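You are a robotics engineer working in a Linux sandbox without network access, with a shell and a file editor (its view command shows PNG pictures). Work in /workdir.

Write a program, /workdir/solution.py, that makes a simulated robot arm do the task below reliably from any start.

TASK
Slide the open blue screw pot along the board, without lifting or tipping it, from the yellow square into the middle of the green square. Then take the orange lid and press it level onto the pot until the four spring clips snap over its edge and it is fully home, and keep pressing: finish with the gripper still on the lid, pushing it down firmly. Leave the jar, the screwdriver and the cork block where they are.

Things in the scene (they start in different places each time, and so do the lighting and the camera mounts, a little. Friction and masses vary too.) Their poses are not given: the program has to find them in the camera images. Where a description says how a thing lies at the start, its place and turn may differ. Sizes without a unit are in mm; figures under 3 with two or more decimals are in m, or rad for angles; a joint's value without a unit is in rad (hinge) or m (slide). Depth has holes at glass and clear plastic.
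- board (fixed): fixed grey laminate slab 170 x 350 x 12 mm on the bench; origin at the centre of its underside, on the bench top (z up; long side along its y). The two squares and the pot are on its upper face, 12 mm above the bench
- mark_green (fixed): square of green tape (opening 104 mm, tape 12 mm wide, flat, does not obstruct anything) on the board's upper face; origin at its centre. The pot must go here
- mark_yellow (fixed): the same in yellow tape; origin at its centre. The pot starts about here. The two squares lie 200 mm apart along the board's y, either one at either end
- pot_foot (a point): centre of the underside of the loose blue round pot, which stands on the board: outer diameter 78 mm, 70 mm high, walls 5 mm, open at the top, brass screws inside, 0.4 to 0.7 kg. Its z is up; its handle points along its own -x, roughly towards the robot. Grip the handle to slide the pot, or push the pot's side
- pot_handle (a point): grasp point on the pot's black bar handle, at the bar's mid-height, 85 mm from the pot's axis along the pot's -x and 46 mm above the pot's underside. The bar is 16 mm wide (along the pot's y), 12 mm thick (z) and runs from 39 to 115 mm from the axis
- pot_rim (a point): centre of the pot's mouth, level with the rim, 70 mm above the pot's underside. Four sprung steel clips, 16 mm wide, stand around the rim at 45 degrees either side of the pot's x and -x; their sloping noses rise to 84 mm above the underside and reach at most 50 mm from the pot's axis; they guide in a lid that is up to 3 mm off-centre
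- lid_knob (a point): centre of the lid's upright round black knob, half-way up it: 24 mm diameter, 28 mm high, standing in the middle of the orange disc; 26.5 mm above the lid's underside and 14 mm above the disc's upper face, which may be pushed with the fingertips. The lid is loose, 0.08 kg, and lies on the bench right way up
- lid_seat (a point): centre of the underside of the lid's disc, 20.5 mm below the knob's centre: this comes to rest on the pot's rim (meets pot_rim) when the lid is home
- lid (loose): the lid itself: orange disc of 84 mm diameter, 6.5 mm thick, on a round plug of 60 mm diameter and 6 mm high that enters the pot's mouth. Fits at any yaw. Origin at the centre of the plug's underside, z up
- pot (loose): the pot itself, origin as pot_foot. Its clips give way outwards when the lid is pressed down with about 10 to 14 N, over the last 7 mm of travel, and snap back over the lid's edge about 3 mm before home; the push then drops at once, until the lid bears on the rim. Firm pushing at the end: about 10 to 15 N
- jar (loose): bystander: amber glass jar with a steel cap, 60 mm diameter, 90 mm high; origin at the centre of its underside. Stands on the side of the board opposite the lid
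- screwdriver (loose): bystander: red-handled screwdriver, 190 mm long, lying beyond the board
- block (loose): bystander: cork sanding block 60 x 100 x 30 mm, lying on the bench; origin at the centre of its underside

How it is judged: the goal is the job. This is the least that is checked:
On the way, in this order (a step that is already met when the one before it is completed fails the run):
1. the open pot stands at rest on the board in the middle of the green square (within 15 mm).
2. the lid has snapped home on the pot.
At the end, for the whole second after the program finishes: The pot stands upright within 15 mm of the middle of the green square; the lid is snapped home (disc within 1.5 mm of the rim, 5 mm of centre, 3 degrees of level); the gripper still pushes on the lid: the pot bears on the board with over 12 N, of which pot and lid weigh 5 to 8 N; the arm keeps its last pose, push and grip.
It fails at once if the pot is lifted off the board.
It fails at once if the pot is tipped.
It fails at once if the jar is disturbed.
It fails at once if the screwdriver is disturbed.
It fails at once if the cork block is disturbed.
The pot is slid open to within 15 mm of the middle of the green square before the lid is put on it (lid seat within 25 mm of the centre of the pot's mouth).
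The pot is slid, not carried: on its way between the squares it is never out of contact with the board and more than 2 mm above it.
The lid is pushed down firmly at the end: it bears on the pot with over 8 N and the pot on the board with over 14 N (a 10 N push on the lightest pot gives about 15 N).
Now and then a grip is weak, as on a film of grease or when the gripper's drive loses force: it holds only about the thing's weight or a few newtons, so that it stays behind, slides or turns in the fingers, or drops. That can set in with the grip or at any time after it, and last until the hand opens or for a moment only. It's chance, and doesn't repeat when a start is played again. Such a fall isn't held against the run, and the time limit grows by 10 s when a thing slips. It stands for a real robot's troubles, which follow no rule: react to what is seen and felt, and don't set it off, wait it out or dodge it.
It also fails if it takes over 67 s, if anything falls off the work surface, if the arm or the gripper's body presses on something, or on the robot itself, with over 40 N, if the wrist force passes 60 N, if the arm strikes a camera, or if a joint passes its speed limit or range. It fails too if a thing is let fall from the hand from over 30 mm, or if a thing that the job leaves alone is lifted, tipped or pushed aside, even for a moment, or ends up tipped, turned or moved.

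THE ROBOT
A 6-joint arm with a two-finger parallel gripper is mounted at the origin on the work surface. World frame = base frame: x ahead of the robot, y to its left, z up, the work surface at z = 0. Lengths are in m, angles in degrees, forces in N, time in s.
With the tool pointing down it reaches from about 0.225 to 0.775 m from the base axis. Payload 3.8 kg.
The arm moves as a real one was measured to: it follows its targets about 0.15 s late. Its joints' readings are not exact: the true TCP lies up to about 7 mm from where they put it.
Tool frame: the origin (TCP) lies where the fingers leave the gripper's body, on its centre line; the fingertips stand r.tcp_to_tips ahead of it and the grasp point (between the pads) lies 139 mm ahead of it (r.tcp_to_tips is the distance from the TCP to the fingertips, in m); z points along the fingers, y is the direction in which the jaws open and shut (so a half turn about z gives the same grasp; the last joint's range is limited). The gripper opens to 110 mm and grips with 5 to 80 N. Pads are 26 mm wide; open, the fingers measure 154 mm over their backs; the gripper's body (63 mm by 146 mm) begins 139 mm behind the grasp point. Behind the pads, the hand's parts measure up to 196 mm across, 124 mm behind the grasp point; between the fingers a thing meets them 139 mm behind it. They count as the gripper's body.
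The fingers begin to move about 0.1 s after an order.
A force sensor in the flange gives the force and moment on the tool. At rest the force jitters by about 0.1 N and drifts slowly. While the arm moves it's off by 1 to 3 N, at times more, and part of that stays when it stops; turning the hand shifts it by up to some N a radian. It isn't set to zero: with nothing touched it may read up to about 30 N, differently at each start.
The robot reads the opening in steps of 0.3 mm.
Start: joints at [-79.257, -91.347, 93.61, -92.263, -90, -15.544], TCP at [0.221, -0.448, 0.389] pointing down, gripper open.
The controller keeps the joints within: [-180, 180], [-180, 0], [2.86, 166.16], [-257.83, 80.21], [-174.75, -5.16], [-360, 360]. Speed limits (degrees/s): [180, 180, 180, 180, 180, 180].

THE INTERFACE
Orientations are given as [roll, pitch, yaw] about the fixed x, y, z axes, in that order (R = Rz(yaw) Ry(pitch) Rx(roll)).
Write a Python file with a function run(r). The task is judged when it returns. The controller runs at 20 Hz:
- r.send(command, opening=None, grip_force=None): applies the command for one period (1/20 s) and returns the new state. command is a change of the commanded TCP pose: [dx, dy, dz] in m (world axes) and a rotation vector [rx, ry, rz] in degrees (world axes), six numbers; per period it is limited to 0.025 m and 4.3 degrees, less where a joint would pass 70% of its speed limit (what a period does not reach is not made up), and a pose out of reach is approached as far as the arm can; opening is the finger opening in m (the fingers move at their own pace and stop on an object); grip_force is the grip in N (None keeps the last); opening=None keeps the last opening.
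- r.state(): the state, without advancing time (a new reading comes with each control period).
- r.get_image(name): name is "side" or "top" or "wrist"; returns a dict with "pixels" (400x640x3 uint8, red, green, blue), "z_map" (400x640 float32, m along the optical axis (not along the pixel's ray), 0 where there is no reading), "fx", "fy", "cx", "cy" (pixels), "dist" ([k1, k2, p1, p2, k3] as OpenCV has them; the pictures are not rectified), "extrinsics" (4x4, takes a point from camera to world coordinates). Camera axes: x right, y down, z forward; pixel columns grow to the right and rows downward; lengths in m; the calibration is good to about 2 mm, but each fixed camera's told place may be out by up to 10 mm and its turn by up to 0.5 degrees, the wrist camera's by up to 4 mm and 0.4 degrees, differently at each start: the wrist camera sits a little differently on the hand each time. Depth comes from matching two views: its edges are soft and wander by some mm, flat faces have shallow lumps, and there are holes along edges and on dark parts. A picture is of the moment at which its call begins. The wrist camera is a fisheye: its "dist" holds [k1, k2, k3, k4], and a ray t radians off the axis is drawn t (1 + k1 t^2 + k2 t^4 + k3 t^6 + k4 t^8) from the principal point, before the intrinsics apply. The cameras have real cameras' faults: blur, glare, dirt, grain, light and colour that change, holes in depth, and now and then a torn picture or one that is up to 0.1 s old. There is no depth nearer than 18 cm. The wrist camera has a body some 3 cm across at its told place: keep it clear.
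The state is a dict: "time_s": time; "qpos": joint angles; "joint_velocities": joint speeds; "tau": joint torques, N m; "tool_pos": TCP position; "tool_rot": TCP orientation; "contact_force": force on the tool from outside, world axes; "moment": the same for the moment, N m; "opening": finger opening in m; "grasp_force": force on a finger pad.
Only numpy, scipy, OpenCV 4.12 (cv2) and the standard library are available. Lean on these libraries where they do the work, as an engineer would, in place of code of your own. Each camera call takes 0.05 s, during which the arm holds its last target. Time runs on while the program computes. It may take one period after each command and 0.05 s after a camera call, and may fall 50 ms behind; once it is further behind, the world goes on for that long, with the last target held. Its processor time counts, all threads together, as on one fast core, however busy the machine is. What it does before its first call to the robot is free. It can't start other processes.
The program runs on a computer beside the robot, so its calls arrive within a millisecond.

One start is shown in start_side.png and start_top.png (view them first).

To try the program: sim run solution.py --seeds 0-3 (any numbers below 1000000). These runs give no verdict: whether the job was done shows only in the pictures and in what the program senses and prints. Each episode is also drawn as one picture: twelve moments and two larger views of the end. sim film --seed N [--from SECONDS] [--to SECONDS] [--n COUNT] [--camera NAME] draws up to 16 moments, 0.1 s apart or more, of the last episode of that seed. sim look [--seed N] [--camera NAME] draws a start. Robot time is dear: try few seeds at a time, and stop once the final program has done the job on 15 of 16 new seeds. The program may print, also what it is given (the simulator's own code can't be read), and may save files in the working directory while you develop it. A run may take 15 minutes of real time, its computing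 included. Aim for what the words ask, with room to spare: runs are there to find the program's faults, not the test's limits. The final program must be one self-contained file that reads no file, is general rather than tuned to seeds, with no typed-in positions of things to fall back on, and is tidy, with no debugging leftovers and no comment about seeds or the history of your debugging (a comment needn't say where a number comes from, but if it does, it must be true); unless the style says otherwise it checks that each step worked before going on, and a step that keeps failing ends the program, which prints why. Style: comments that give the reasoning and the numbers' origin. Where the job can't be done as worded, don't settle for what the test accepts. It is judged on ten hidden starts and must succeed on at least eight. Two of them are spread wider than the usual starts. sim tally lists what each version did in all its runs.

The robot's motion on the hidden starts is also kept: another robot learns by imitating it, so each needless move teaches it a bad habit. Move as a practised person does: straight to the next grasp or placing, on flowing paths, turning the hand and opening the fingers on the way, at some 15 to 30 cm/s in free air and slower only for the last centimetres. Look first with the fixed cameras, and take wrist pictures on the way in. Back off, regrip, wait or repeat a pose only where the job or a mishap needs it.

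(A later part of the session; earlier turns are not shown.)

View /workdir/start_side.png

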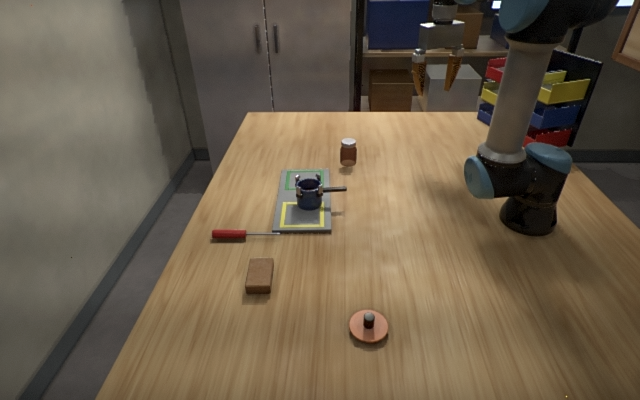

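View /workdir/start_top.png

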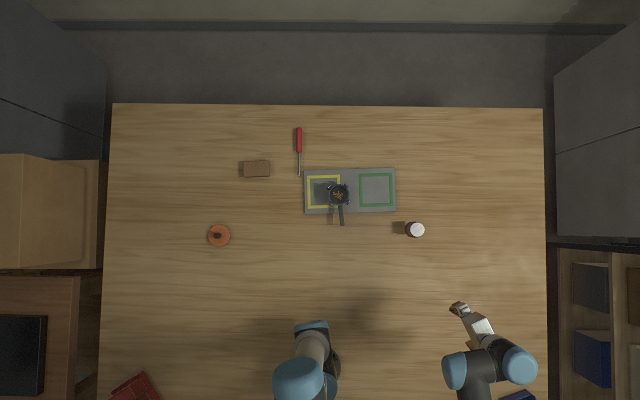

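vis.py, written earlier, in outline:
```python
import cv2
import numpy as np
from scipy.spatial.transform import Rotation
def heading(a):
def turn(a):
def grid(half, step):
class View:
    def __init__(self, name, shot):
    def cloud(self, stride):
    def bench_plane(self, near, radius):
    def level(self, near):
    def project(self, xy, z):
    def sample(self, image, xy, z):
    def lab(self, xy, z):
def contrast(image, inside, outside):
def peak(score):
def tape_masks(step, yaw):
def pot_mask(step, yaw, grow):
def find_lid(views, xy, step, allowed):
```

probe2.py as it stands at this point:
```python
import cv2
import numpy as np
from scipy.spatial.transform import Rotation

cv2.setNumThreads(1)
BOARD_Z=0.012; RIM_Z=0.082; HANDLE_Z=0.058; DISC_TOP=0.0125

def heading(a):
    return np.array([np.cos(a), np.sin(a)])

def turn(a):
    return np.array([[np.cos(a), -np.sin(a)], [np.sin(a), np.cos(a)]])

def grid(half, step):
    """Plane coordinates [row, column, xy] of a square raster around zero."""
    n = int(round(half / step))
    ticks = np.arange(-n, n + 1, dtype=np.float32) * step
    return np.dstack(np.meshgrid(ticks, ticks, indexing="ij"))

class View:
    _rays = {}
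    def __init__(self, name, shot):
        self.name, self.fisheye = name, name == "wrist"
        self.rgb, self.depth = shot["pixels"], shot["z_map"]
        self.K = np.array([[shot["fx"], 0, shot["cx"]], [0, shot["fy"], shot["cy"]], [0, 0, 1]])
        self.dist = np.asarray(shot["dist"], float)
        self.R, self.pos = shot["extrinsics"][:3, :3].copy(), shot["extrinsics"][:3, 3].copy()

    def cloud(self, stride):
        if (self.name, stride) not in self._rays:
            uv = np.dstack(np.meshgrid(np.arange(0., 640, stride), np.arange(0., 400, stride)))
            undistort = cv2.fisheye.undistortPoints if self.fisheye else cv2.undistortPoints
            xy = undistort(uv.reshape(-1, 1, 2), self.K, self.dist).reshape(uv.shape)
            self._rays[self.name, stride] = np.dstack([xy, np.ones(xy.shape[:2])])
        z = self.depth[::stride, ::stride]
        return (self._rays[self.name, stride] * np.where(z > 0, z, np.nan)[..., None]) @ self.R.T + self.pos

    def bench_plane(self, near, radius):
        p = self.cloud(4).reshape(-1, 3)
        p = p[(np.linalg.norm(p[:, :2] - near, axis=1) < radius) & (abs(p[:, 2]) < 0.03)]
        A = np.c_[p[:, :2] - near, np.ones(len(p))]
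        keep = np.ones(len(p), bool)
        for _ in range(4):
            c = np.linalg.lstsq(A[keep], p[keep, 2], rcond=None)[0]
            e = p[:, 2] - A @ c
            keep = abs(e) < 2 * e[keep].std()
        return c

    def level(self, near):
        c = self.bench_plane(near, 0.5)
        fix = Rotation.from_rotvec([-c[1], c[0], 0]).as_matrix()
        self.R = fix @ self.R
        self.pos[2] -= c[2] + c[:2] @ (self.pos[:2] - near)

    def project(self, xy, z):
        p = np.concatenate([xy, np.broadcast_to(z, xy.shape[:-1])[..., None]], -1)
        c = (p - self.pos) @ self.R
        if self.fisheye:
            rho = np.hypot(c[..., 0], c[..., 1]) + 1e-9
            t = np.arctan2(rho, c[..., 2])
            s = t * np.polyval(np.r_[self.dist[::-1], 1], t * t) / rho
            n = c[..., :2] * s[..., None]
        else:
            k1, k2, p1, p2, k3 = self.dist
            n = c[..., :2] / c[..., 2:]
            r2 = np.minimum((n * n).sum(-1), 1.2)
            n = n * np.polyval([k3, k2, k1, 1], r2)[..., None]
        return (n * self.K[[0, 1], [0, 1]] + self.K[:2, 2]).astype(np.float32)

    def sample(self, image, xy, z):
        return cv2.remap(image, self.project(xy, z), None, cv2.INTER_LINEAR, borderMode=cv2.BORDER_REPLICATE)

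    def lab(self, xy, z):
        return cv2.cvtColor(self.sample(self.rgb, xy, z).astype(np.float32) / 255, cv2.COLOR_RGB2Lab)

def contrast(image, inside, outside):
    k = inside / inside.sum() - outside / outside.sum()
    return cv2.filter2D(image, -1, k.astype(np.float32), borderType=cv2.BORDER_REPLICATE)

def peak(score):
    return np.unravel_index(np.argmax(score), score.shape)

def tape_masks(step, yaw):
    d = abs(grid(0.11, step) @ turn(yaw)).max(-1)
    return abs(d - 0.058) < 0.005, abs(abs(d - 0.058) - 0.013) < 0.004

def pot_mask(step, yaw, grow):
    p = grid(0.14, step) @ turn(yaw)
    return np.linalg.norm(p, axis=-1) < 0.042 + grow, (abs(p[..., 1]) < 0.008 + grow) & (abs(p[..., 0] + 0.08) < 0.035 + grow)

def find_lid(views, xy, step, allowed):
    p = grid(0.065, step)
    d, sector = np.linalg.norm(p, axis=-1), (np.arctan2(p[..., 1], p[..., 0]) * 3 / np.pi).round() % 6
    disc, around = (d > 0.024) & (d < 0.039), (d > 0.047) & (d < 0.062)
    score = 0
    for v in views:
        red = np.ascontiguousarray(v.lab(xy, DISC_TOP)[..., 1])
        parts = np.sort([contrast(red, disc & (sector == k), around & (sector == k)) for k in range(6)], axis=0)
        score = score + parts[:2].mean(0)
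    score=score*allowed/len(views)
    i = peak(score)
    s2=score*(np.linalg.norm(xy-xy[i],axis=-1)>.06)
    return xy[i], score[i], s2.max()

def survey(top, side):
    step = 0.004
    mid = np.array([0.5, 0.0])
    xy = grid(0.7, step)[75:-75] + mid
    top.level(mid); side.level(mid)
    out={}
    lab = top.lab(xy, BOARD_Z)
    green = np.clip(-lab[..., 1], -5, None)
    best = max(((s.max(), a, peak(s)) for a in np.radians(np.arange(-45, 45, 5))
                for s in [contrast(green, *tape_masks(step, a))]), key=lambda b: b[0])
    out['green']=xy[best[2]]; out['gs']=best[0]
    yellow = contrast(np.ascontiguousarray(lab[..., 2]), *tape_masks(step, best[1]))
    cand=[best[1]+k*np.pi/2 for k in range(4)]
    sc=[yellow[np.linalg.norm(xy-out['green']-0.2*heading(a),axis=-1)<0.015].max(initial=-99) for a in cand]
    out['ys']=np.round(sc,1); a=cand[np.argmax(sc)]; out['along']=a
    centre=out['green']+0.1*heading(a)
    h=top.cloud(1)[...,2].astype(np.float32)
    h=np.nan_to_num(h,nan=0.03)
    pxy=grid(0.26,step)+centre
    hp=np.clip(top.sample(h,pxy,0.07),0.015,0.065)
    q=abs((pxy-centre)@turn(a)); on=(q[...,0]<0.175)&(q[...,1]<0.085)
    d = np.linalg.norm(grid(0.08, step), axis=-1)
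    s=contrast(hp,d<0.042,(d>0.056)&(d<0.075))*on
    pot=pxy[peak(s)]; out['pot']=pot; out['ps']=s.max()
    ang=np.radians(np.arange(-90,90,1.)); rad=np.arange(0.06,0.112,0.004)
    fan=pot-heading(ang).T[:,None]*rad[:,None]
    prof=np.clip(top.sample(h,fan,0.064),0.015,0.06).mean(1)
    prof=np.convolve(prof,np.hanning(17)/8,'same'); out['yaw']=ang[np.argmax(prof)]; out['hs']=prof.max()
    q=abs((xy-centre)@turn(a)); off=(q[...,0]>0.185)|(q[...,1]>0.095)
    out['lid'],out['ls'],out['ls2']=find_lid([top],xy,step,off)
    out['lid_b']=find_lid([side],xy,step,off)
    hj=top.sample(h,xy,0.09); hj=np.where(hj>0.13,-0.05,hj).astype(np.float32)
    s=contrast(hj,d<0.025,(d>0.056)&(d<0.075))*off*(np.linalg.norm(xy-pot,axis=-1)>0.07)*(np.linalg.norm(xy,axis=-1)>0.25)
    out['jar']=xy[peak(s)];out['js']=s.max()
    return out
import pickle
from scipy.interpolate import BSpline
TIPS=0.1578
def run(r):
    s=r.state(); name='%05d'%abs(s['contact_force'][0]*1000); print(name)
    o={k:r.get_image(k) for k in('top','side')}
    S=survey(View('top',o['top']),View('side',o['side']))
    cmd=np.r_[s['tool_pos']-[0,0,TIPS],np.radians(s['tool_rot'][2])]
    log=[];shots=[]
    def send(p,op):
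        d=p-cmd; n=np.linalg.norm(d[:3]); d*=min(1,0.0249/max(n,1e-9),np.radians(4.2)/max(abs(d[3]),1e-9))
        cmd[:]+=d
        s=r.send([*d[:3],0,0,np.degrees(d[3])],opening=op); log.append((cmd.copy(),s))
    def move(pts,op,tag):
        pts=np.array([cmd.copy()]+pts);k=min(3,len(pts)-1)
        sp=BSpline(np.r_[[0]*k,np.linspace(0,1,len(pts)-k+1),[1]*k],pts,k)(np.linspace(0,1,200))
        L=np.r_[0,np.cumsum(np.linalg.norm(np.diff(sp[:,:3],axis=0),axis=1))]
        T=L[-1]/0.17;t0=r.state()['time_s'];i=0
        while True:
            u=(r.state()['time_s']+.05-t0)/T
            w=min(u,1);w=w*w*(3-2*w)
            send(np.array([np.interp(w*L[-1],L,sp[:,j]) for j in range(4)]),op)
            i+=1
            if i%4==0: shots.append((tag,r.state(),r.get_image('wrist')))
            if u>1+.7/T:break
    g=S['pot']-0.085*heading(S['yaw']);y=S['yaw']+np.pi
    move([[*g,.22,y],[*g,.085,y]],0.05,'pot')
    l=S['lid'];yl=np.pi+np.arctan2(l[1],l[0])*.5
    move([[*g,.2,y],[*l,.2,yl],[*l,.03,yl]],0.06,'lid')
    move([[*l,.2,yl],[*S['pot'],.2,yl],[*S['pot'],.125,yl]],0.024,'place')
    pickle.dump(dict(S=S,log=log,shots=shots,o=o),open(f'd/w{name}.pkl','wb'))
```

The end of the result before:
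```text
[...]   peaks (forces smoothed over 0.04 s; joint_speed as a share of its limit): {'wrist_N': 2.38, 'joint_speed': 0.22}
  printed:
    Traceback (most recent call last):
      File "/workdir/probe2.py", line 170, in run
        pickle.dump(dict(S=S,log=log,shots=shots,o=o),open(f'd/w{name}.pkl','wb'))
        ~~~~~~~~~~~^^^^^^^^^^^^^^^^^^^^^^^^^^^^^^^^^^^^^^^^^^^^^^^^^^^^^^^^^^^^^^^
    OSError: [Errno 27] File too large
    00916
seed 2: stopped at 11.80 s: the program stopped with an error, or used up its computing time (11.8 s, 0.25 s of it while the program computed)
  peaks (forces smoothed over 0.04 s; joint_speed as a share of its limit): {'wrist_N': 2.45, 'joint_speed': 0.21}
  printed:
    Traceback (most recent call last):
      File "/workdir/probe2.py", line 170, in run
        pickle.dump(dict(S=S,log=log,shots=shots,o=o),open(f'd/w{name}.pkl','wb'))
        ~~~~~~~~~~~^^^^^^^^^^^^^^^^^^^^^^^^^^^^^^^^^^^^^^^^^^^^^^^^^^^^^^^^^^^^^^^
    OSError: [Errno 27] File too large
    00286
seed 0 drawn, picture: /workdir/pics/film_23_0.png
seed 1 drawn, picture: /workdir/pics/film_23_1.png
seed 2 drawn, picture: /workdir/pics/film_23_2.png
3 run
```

```bash
cd /workdir; ls -l d/w*; python3 - <<'E'
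s=open('probe2.py').read()
s=s.replace("    pickle.dump(dict(S=S,log=log,shots=shots,o=o),open(f'd/w{name}.pkl','wb'))","""    pickle.dump(dict(S=S,log=log,o=o),open(f'd/w{name}.pkl','wb'))
    for i,x in enumerate(shots): pickle.dump(x,open(f'd/i{name}_{i:03d}.pkl','wb'))""")
open('probe2.py','w').write(s)
E
rm d/w*; sim run probe2.py --seeds 0-2; ls d | wc -l
cat > t2.py <<'E'
import pickle,glob,sys
from vis import *
fs=sorted(glob.glob(f'd/i{sys.argv[1]}_*'))
I=[pickle.load(open(f,'rb')) for f in fs]
sel=np.linspace(2,len(I)-1,12).astype(int)
T=[cv2.putText(I[i][2]['pixels'][...,::-1].copy(),f"{i} {I[i][0]}",(5,20),0,.7,(255,255,255),2) for i in sel]
cv2.imwrite('d/a.png',np.vstack([np.hstack(T[i:i+3]) for i in range(0,12,3)]))
E
python3 t2.py 03781
```

View /workdir/d/a.png

```text
-rw-r--r-- 1 agent agent 67108864 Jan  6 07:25 d/w00286.pkl
-rw-r--r-- 1 agent agent 67108864 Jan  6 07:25 d/w00916.pkl
-rw-r--r-- 1 agent agent 67108864 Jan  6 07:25 d/w03781.pkl
seed 0: ran (12.92 s, 0.22 s of it while the program computed)
  peaks (forces smoothed over 0.04 s; joint_speed as a share of its limit): {'wrist_N': 2.38, 'joint_speed': 0.21}
  printed:
    03781
seed 1: ran (12.56 s, 0.16 s of it while the program computed)
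  peaks (forces smoothed over 0.04 s; joint_speed as a share of its limit): {'wrist_N': 2.38, 'joint_speed': 0.22}
  printed:
    00916
seed 2: ran (13.19 s, 0.34 s of it while the program computed)
  peaks (forces smoothed over 0.04 s; joint_speed as a share of its limit): {'wrist_N': 2.44, 'joint_speed': 0.21}
  printed:
    00286
seed 0 drawn, picture: /workdir/pics/film_26_0.png
seed 1 drawn, picture: /workdir/pics/film_26_1.png
seed 2 drawn, picture: /workdir/pics/film_26_2.png
3 run
151
```

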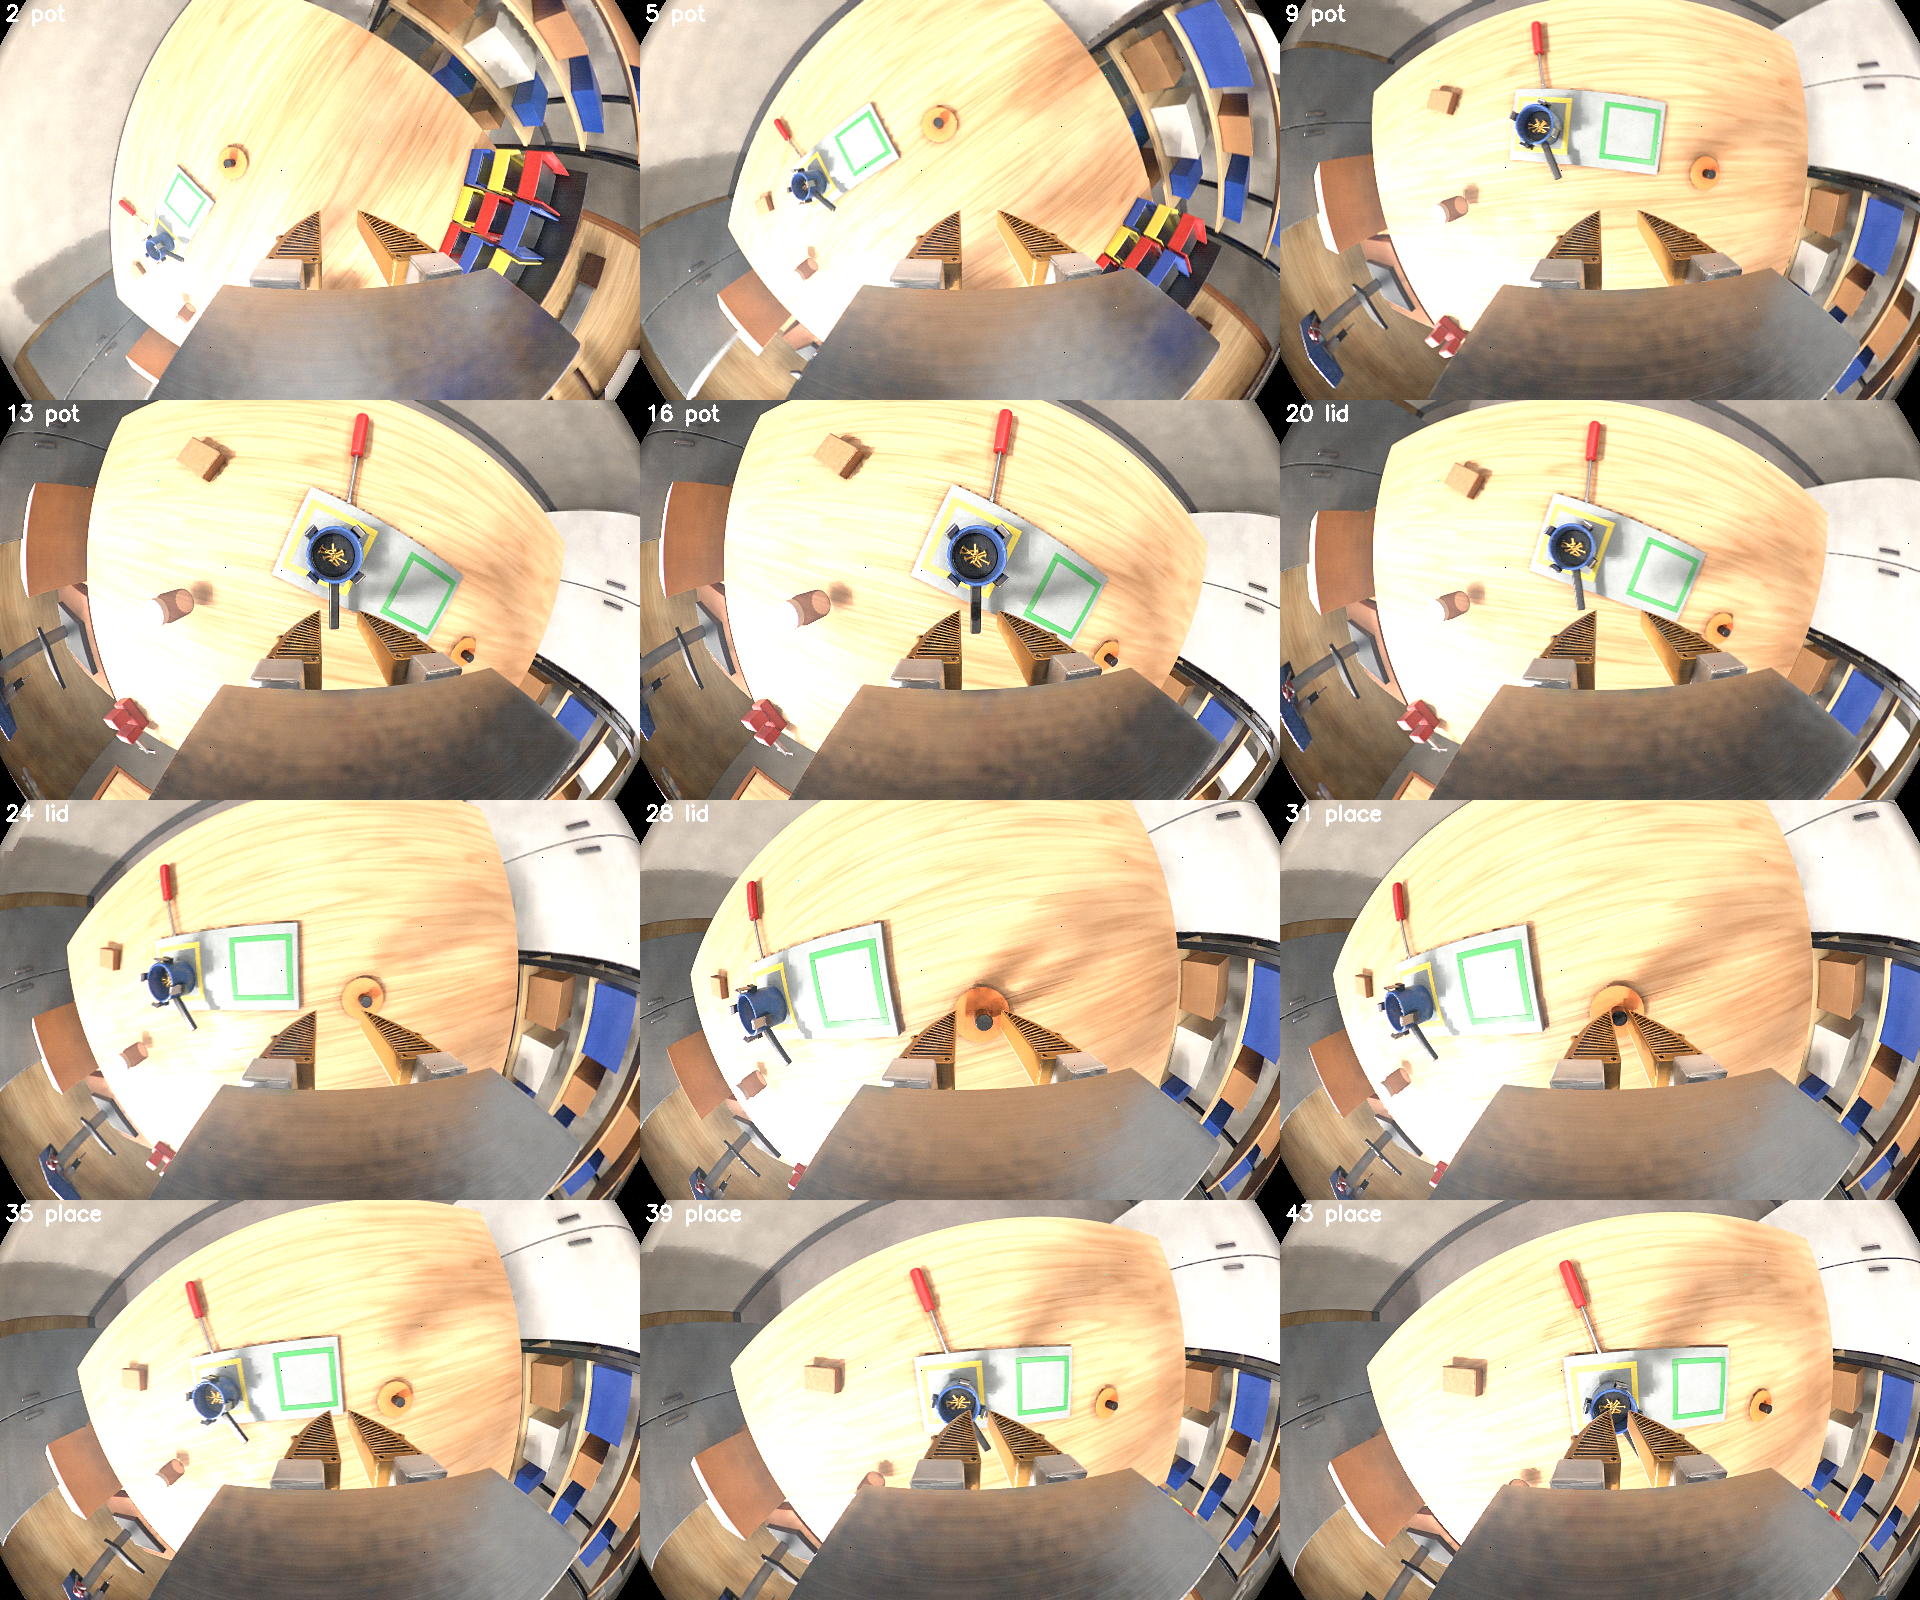

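```bash
cd /workdir; cat > t3.py <<'E'
import pickle,glob,sys
from vis import *
np.set_printoptions(precision=1,suppress=True,linewidth=150)
rows=[]
for n in('03781','00916','00286'):
    W=pickle.load(open(f'd/w{n}.pkl','rb'));S=W['S']
    I=[pickle.load(open(f,'rb')) for f in sorted(glob.glob(f'd/i{n}_*'))]
    print(n)
    for tag,s,im in I[::2]:
        v=View('wrist',im); R=Rotation.from_euler('xyz',s['tool_rot'],degrees=True).as_matrix()
        print(tag,s['time_s'],s['tool_pos']*1000,v.bench_plane(s['tool_pos'][:2],.3)*1000,R.T@(v.pos-s['tool_pos'])*1000,s['contact_force'])
    def last(t,k=1): return View('wrist',[i for i in I if i[0]==t][-k][2])
    T=[]
    for v,c,z in[(last('pot',7),S['pot'],RIM_Z),(last('pot'),S['pot'],RIM_Z),(last('lid',6),S['lid'],DISC_TOP),(last('lid'),S['lid'],DISC_TOP),(last('place',6),S['pot'],RIM_Z)]:
        xy=c-grid(.075,.0004)
        T.append(cv2.remap(v.rgb,v.project(xy,z),None,cv2.INTER_CUBIC)[...,::-1])
    rows.append(np.hstack(T))
cv2.imwrite('d/a.png',np.vstack(rows))
for c,s in W['log'][:75:2]: print(round(s['time_s'],2),c[:3]*1000,(s['tool_pos']-[0,0,.1578]-c[:3])*1000,s['tool_rot'],round(s['opening'],4),s['contact_force'])
E
python3 t3.py
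```

View /workdir/d/a.png

```text
03781
pot 0.5167 [ 222.2 -447.3  388.8] [ 8.4 -3.7  3.6] [-74.8  24.9 -62.9] [  3.5   6.4 -12. ]
pot 1.0167 [ 244.5 -415.7  387.9] [ 9.  -4.   3.4] [-74.8  25.  -62.9] [  3.    6.7 -11.8]
pot 1.5167 [ 294.9 -344.6  384.5] [ 8.6 -1.8  3.4] [-74.8  25.  -62.9] [  0.9   7.6 -11.6]
pot 2.0167 [ 362.  -249.7  376. ] [9.  0.3 3.4] [-74.8  24.9 -62.9] [ -1.9   6.3 -11.5]
pot 2.5167 [ 433.9 -147.6  358.9] [33.1 12.1  5.1] [-74.8  25.  -62.9] [ -4.7   4.7 -11.8]
pot 3.0167 [498.5 -55.6 328.3] [16.3 -0.2  6.7] [-74.8  25.  -62.9] [ -6.2   1.6 -10.6]
pot 3.5167 [539.3   2.9 279.8] [ -6.5 -16.    8.7] [-74.8  25.  -62.9] [ -6.2   2.4 -12.3]
pot 4.0167 [546.8  13.8 244.2] [-12.9 -22.    9.6] [-74.8  25.  -62.9] [ -7.2   2.2 -11.5]
pot 4.5167 [546.9  13.9 242.8] [-11.5 -22.2   9.5] [-74.8  24.9 -62.9] [ -6.7   1.7 -11.6]
lid 5.1167 [546.5  10.5 259.8] [ -5.4 -16.8   8.5] [-74.8  25.  -62.9] [ -7.3   1.9 -12.5]
lid 5.6167 [539.4 -49.9 309.1] [ 2.4 -2.7  7.9] [-74.8  24.9 -62.9] [ -6.9   3.1 -11.1]
lid 6.1167 [ 525.3 -166.6  321. ] [ 5.1 17.5  7.6] [-74.8  25.  -62.9] [ -5.6   3.8 -11.4]
lid 6.6167 [ 511.2 -280.6  283.5] [-0.3 26.6  7.2] [-74.8  24.9 -62.9] [ -4.7   5.1 -11.3]
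lid 7.1167 [ 504.5 -332.5  213.6] [ 1.4 18.4  5.4] [-74.8  25.  -62.9] [ -3.9   5.7 -11.3]
lid 7.6167 [ 504. -336.  188.] [-0.6 20.6  5.8] [-74.8  25.  -63. ] [ -3.2   5.8 -11.3]
place 8.2667 [ 504.  -335.9  189.3] [-1.3 18.2  5.7] [-74.8  24.9 -62.9] [ -3.7   5.6 -12. ]
place 8.7667 [ 508.2 -324.1  235.1] [-2.7 21.7  6.5] [-74.8  24.9 -62.9] [ -2.9   4.6 -12.1]
place 9.2667 [ 533.3 -250.9  299. ] [-8.  31.3  8.9] [-74.8  25.  -62.9] [ -3.1   5.1 -11.2]
place 9.7667 [ 572.  -136.6  328.3] [-19.5  32.5  11.3] [-74.8  25.  -62.9] [ -4.3   5.8 -11.1]
place 10.2667 [608.5 -28.3 324. ] [-11.1   6.8   8.7] [-74.8  25.  -62.9] [ -4.4   5.2 -12.1]
place 10.7667 [628.2  30.8 292.9] [-22.3  -4.1   9.6] [-74.8  25.  -62.9] [ -4.1   5.5 -11.5]
place 11.2667 [629.4  34.5 282.8] [-23.1  -4.1   9.8] [-74.8  25.  -62.9] [ -4.    5.1 -11.8]
00916
pot 0.4583 [ 222.1 -447.2  388.8] [ 4.9 -5.1  1.5] [-74.8  25.  -62.9] [ 0.4 -7.1 -2.9]
pot 0.9583 [ 243.2 -411.6  387.7] [ 5.1 -5.2  1.3] [-74.8  25.  -62.9] [ 1.6 -7.1 -3.7]
pot 1.4583 [ 290.  -332.6  383.4] [ 6.8 -3.9  1.3] [-74.8  25.  -62.9] [ 1.8 -5.1 -3.7]
pot 1.9583 [ 350.8 -229.9  372.3] [ 7.9 -2.3  1.3] [-74.8  24.9 -62.9] [ 2.1 -5.4 -3.1]
pot 2.4583 [ 413.2 -123.8  349.6] [33.2 15.5  4.9] [-74.8  25.  -62.9] [ 2.3 -5.1 -3.1]
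pot 2.9583 [463.3 -38.2 308.5] [24.1 -1.1  4.1] [-74.8  25.  -62.9] [ 2.2 -4.5 -2.6]
pot 3.4583 [483.3  -3.6 255.9] [19.9 -6.   4.2] [-74.8  25.  -62.9] [ 3.  -4.2 -2.5]
pot 3.9583 [484.2  -2.  242.8] [18.9 -6.7  4.6] [-74.8  25.  -62.9] [ 2.8 -3.5 -2.9]
lid 4.5083 [484.1  -1.9 244.4] [20.1 -7.1  4.4] [-74.8  25.  -62.9] [ 3.1 -4.2 -3.7]
lid 5.0083 [491.1  20.1 286.8] [18.2 -8.7  4.1] [-74.8  25.  -62.9] [ 2.8 -4.4 -2.5]
lid 5.5083 [519.2 113.1 321.3] [ 7.6 -6.9  3.2] [-74.8  25.  -62.9] [ 3.6 -2.4 -2.3]
lid 6.0083 [554.5 231.3 307.8] [5.9 6.1 1.7] [-74.8  25.  -62.9] [ 3.4 -0.1 -2.3]
lid 6.5083 [579.2 315.1 245.8] [5.6 6.7 1.9] [-74.8  24.9 -62.9] [ 3.6  1.  -3. ]
lid 7.0083 [583.9 331.8 191.5] [5.8 7.1 2.1] [-74.8  25.  -62.9] [ 2.8  0.8 -3.2]
lid 7.5083 [584.  332.  187.8] [5.5 7.2 2.1] [-74.8  25.  -62.9] [ 2.4  0.8 -2.4]
place 8.1583 [583.9 330.4 204.7] [5.3 6.9 2.1] [-74.8  24.9 -62.9] [ 3.9  1.4 -4. ]
place 8.6583 [581.  289.4 271.3] [5.5 6.5 1.9] [-74.8  24.9 -62.9] [ 2.4  2.1 -3.4]
place 9.1583 [573.  182.8 319.4] [5.9 4.5 1.7] [-74.8  24.9 -62.9] [ 2.9  1.4 -2.2]
place 9.6583 [563.5  60.7 329.6] [ -9.1 -18.5   5.7] [-74.8  25.  -62.9] [ 3.1  0.3 -2.8]
place 10.1583 [556.3 -29.8 308.1] [-16.2 -16.5   7.7] [-74.8  25.  -62.9] [ 2.6  0.1 -2.2]
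place 10.6583 [554.6 -49.4 283.2] [-15.3 -12.3   7.7] [-74.8  25.  -62.9] [ 3.1  1.2 -2.8]
place 11.1583 [554.6 -49.5 282.8] [-15.3 -12.6   7.8] [-74.8  25.  -62.9] [ 3.4  1.2 -2.9]
00286
pot 0.6417 [ 222.  -447.3  388.9] [ 1.9 -9.   2.4] [-74.8  25.  -62.9] [ -0.1  -2.4 -10. ]
pot 1.1417 [ 241.7 -416.4  388.1] [ 2.8 -9.1  2.2] [-74.8  25.  -62.9] [-0.8 -3.3 -9.3]
pot 1.6417 [ 286.4 -346.   385.2] [ 3.1 -8.1  2.3] [-74.8  25.  -62.9] [  0.5  -2.8 -10.3]
pot 2.1417 [ 346.9 -250.6  378.3] [ 5.5 -7.5  2.1] [-74.8  25.  -62.9] [-0.3 -2.1 -9.7]
pot 2.6417 [ 413.7 -145.   364.7] [ 7.  -5.   2.2] [-74.8  24.9 -62.9] [ -0.3  -1.7 -10.4]
pot 3.1417 [477.2 -44.2 340.8] [10.1 15.6  5.5] [-74.8  25.  -62.9] [ 0.2 -1.6 -9.8]
pot 3.6417 [525.8  33.2 301.6] [-0.3 10.1  6.9] [-74.8  25.  -62.9] [-0.4 -1.3 -9. ]
pot 4.1417 [544.8  63.8 254.4] [-8.6  6.7  7.7] [-74.8  25.  -62.9] [ -0.7  -0.7 -10. ]
pot 4.6417 [545.6  65.2 242.9] [-10.2   6.2   8.1] [-74.8  24.9 -62.9] [ 0.2 -0.1 -8.8]
lid 5.2417 [545.6  65.2 244.3] [-9.6  6.3  8. ] [-74.8  25.  -62.1] [ -0.4  -0.4 -10.2]
lid 5.7417 [552.5  43.5 285.6] [-5.9  9.2  7.2] [-74.8  25.  -62.9] [ 0.1 -0.2 -9.7]
lid 6.2417 [580.5 -47.6 320.5] [-12.   17.7   6.9] [-74.8  24.9 -63. ] [ -0.6  -0.9 -10. ]
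lid 6.7417 [ 616.6 -166.1  311.8] [ 8.7 -4.1  2.4] [-65.2  43.  -67.7] [ 1.3 -0.5 -9.8]
lid 7.2417 [ 644.4 -258.6  256.7] [ 7.8 -5.3  2.3] [-74.8  25.  -62.9] [ 0.1 -1.4 -9.3]
lid 7.7417 [ 651.8 -283.5  195.8] [ 8.1 -5.5  2.2] [-74.8  25.  -62.9] [ -0.1  -0.8 -10.4]
lid 8.2417 [ 652.  -284.   187.9] [ 8.5 -5.7  2.2] [-74.8  25.  -62.9] [-0.2 -0.6 -9.4]
place 8.7917 [ 651.9 -284.   189.5] [ 8.  -5.5  2.2] [-74.8  25.  -62.9] [  0.3  -1.2 -10.1]
place 9.2917 [ 651.2 -270.8  239.8] [ 8.3 -5.5  2.3] [-74.8  24.9 -62.9] [  0.1  -1.5 -10.1]
place 9.7917 [ 645.9 -188.8  307.2] [ 8.3 -4.1  2.3] [-74.8  24.9 -63. ] [-0.4 -1.8 -9.9]
place 10.2917 [637.7 -67.3 330.1] [ 6.6 -0.5  2.8] [-74.8  24.9 -62.9] [  0.4  -1.6 -10.1]
place 10.7917 [631.   29.2 310.5] [2.  3.8 3.7] [-74.8  25.  -62.9] [-0.4 -0.5 -9.6]
place 11.2917 [629.3  50.4 283.2] [3.4 2.2 3.5] [-74.8  25.  -62.9] [-0.3 -0.5 -9.2]
place 11.7917 [629.3  50.5 282.8] [2.4 3.  3.6] [-74.8  25.  -62.9] [-0.3 -0.8 -9.3]
0.49 [ 221.6 -448.   231.1] [-0.2 -0.3  0. ] [180.   -0.  116.3] 0.1105 [-0.3 -2.6 -9.9]
0.59 [ 223.  -445.8  231. ] [-1.3 -2.1  0. ] [180.   -0.  116.3] 0.1014 [-0.2 -2.7 -9.8]
0.74 [ 227.5 -438.7  230.9] [-4.1 -6.5  0.2] [180.   -0.  116.6] 0.0554 [ -0.7  -3.3 -10. ]
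0.84 [ 232.  -431.6  230.7] [-5.8 -9.2  0.1] [-180.    -0.   117.1] 0.0505 [-0.6 -3.1 -9.9]
0.99 [ 240.8 -417.6  230.3] [ -8.4 -13.4   0.4] [180.    0.  118.1] 0.0502 [-0.6 -3.5 -9.5]
1.09 [ 248.  -406.3  229.9] [ -9.8 -15.7   0.5] [-180.   -0.  119.] 0.0499 [-0.5 -3.2 -9.7]
1.24 [ 260.4 -386.6  229.2] [-12.  -19.3   0.8] [180.    0.  120.7] 0.0499 [-0.7 -3.  -9.7]
1.34 [ 269.8 -371.7  228.6] [-13.2 -21.2   0.8] [-180.    -0.   122.1] 0.0499 [ -0.2  -3.4 -11. ]
1.49 [ 285.2 -347.3  227.5] [-15.  -24.1   1.2] [180.    0.  124.3] 0.0499 [ -0.5  -3.7 -10.3]
1.59 [ 296.3 -329.7  226.5] [-15.8 -25.6   1.4] [-180.   -0.  126.] 0.0499 [ -0.1  -1.5 -10.1]
1.74 [ 314.  -301.7  224.7] [-17.2 -27.8   1.9] [180.    0.  128.7] 0.0499 [-1.3 -4.  -9.9]
1.84 [ 326.3 -282.2  223.2] [-17.7 -28.9   2. ] [-180.     0.   130.7] 0.0499 [  0.8  -2.3 -10.4]
1.99 [ 345.6 -251.7  220.6] [-18.8 -30.4   2.6] [180.    0.  133.7] 0.0499 [ -2.1  -2.5 -10.2]
2.09 [ 358.7 -230.8  218.6] [-18.9 -31.    2.9] [-180.     0.   135.8] 0.0499 [  0.   -2.2 -10.3]
2.24 [ 378.6 -199.3  215. ] [-19.5 -31.6   3.6] [180.    0.  139.1] 0.0499 [-1.8 -2.3 -9.5]
2.34 [ 392.3 -177.6  212.1] [-19.6 -32.2   4.1] [-180.     0.   141.3] 0.0499 [ -0.1  -1.9 -10. ]
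2.49 [ 412.3 -146.   207.2] [-19.6 -31.9   4.8] [180.   -0.  144.6] 0.0499 [-1.4 -2.5 -9.8]
2.59 [ 425.9 -124.4  203.3] [-19.6 -32.2   5.5] [-180.     0.   146.8] 0.0499 [-0.  -1.4 -9.4]
2.74 [445.5 -93.4 196.8] [-19.4 -31.5   6.5] [180.   -0.  150.2] 0.0499 [ -0.6  -1.6 -10.6]
2.84 [458.2 -73.3 191.8] [-18.7 -30.8   7.2] [-180.     0.   152.3] 0.0499 [ -0.   -1.6 -11.1]
2.99 [476.4 -44.5 183.3] [-18.1 -29.4   8.4] [180.   -0.  155.5] 0.0499 [-0.4 -2.6 -9.4]
3.09 [487.8 -26.4 176.9] [-17.1 -28.1   9.3] [-180.     0.   157.5] 0.0499 [ 0.  -0.6 -9.7]
3.24 [503.7  -1.2 166.1] [-15.9 -25.8  10.7] [180.   -0.  160.4] 0.0499 [ -0.5  -2.5 -10. ]
3.34 [513.2  13.9 158. ] [-14.5 -23.9  11.8] [-180.     0.   162.2] 0.0499 [ 1.1 -1.2 -8.8]
3.49 [525.6  33.5 144.5] [-12.6 -20.3  13.3] [180.   -0.  164.6] 0.0499 [-1.3 -1.5 -9.4]
3.59 [532.4  44.2 134.6] [-10.7 -17.6  14.4] [180.   0. 166.] 0.0499 [ 0.4 -1.1 -9.4]
3.74 [539.8  55.9 119.1] [ -7.8 -12.5  15.2] [180.   -0.  167.7] 0.0499 [-0.7 -1.1 -9.5]
3.84 [542.8  60.8 109.1] [-5.5 -9.1 15.2] [180.    0.  168.6] 0.0499 [-0.4 -0.2 -8.8]
3.99 [545.1  64.3  96.4] [-2.7 -4.3 12.9] [180.   -0.  169.5] 0.0499 [ 0.1 -0.1 -9.8]
4.09 [545.5  65.   90.2] [-1.3 -2.2 10.6] [180.    0.  169.8] 0.0499 [ 0.4 -0.9 -9.9]
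4.24 [545.7  65.2  85.4] [-0.3 -0.5  5.5] [180.  -0. 170.] 0.0499 [-0.2 -0.5 -9.9]
4.34 [545.7  65.2  85. ] [-0.1 -0.1  2.2] [-180.   -0.  170.] 0.0499 [ 0.5 -0.5 -9.9]
4.49 [545.7  65.2  85. ] [-0.  -0.   0.3] [-180.   -0.  170.] 0.0499 [ 0.3  0.1 -9.3]
4.59 [545.7  65.2  85. ] [-0.  -0.   0.1] [-180.   -0.  170.] 0.0499 [ 0.  -0.1 -9.1]
4.74 [545.7  65.2  85. ] [ 0. -0.  0.] [-180.    0.  170.] 0.0499 [ 0.1 -0.2 -9.2]
4.84 [545.7  65.2  85. ] [-0. -0.  0.] [-180.   -0.  170.] 0.0499 [ 0.3 -0.1 -9.1]
4.99 [545.7  65.2  85. ] [-0. -0.  0.] [180.   0. 170.] 0.0499 [ 0.2 -0.1 -9. ]
5.09 [545.7  65.2  85.5] [-0.  -0.  -0.4] [-180.    0.  170.] 0.0499 [ 0.3 -0.1 -9. ]
```

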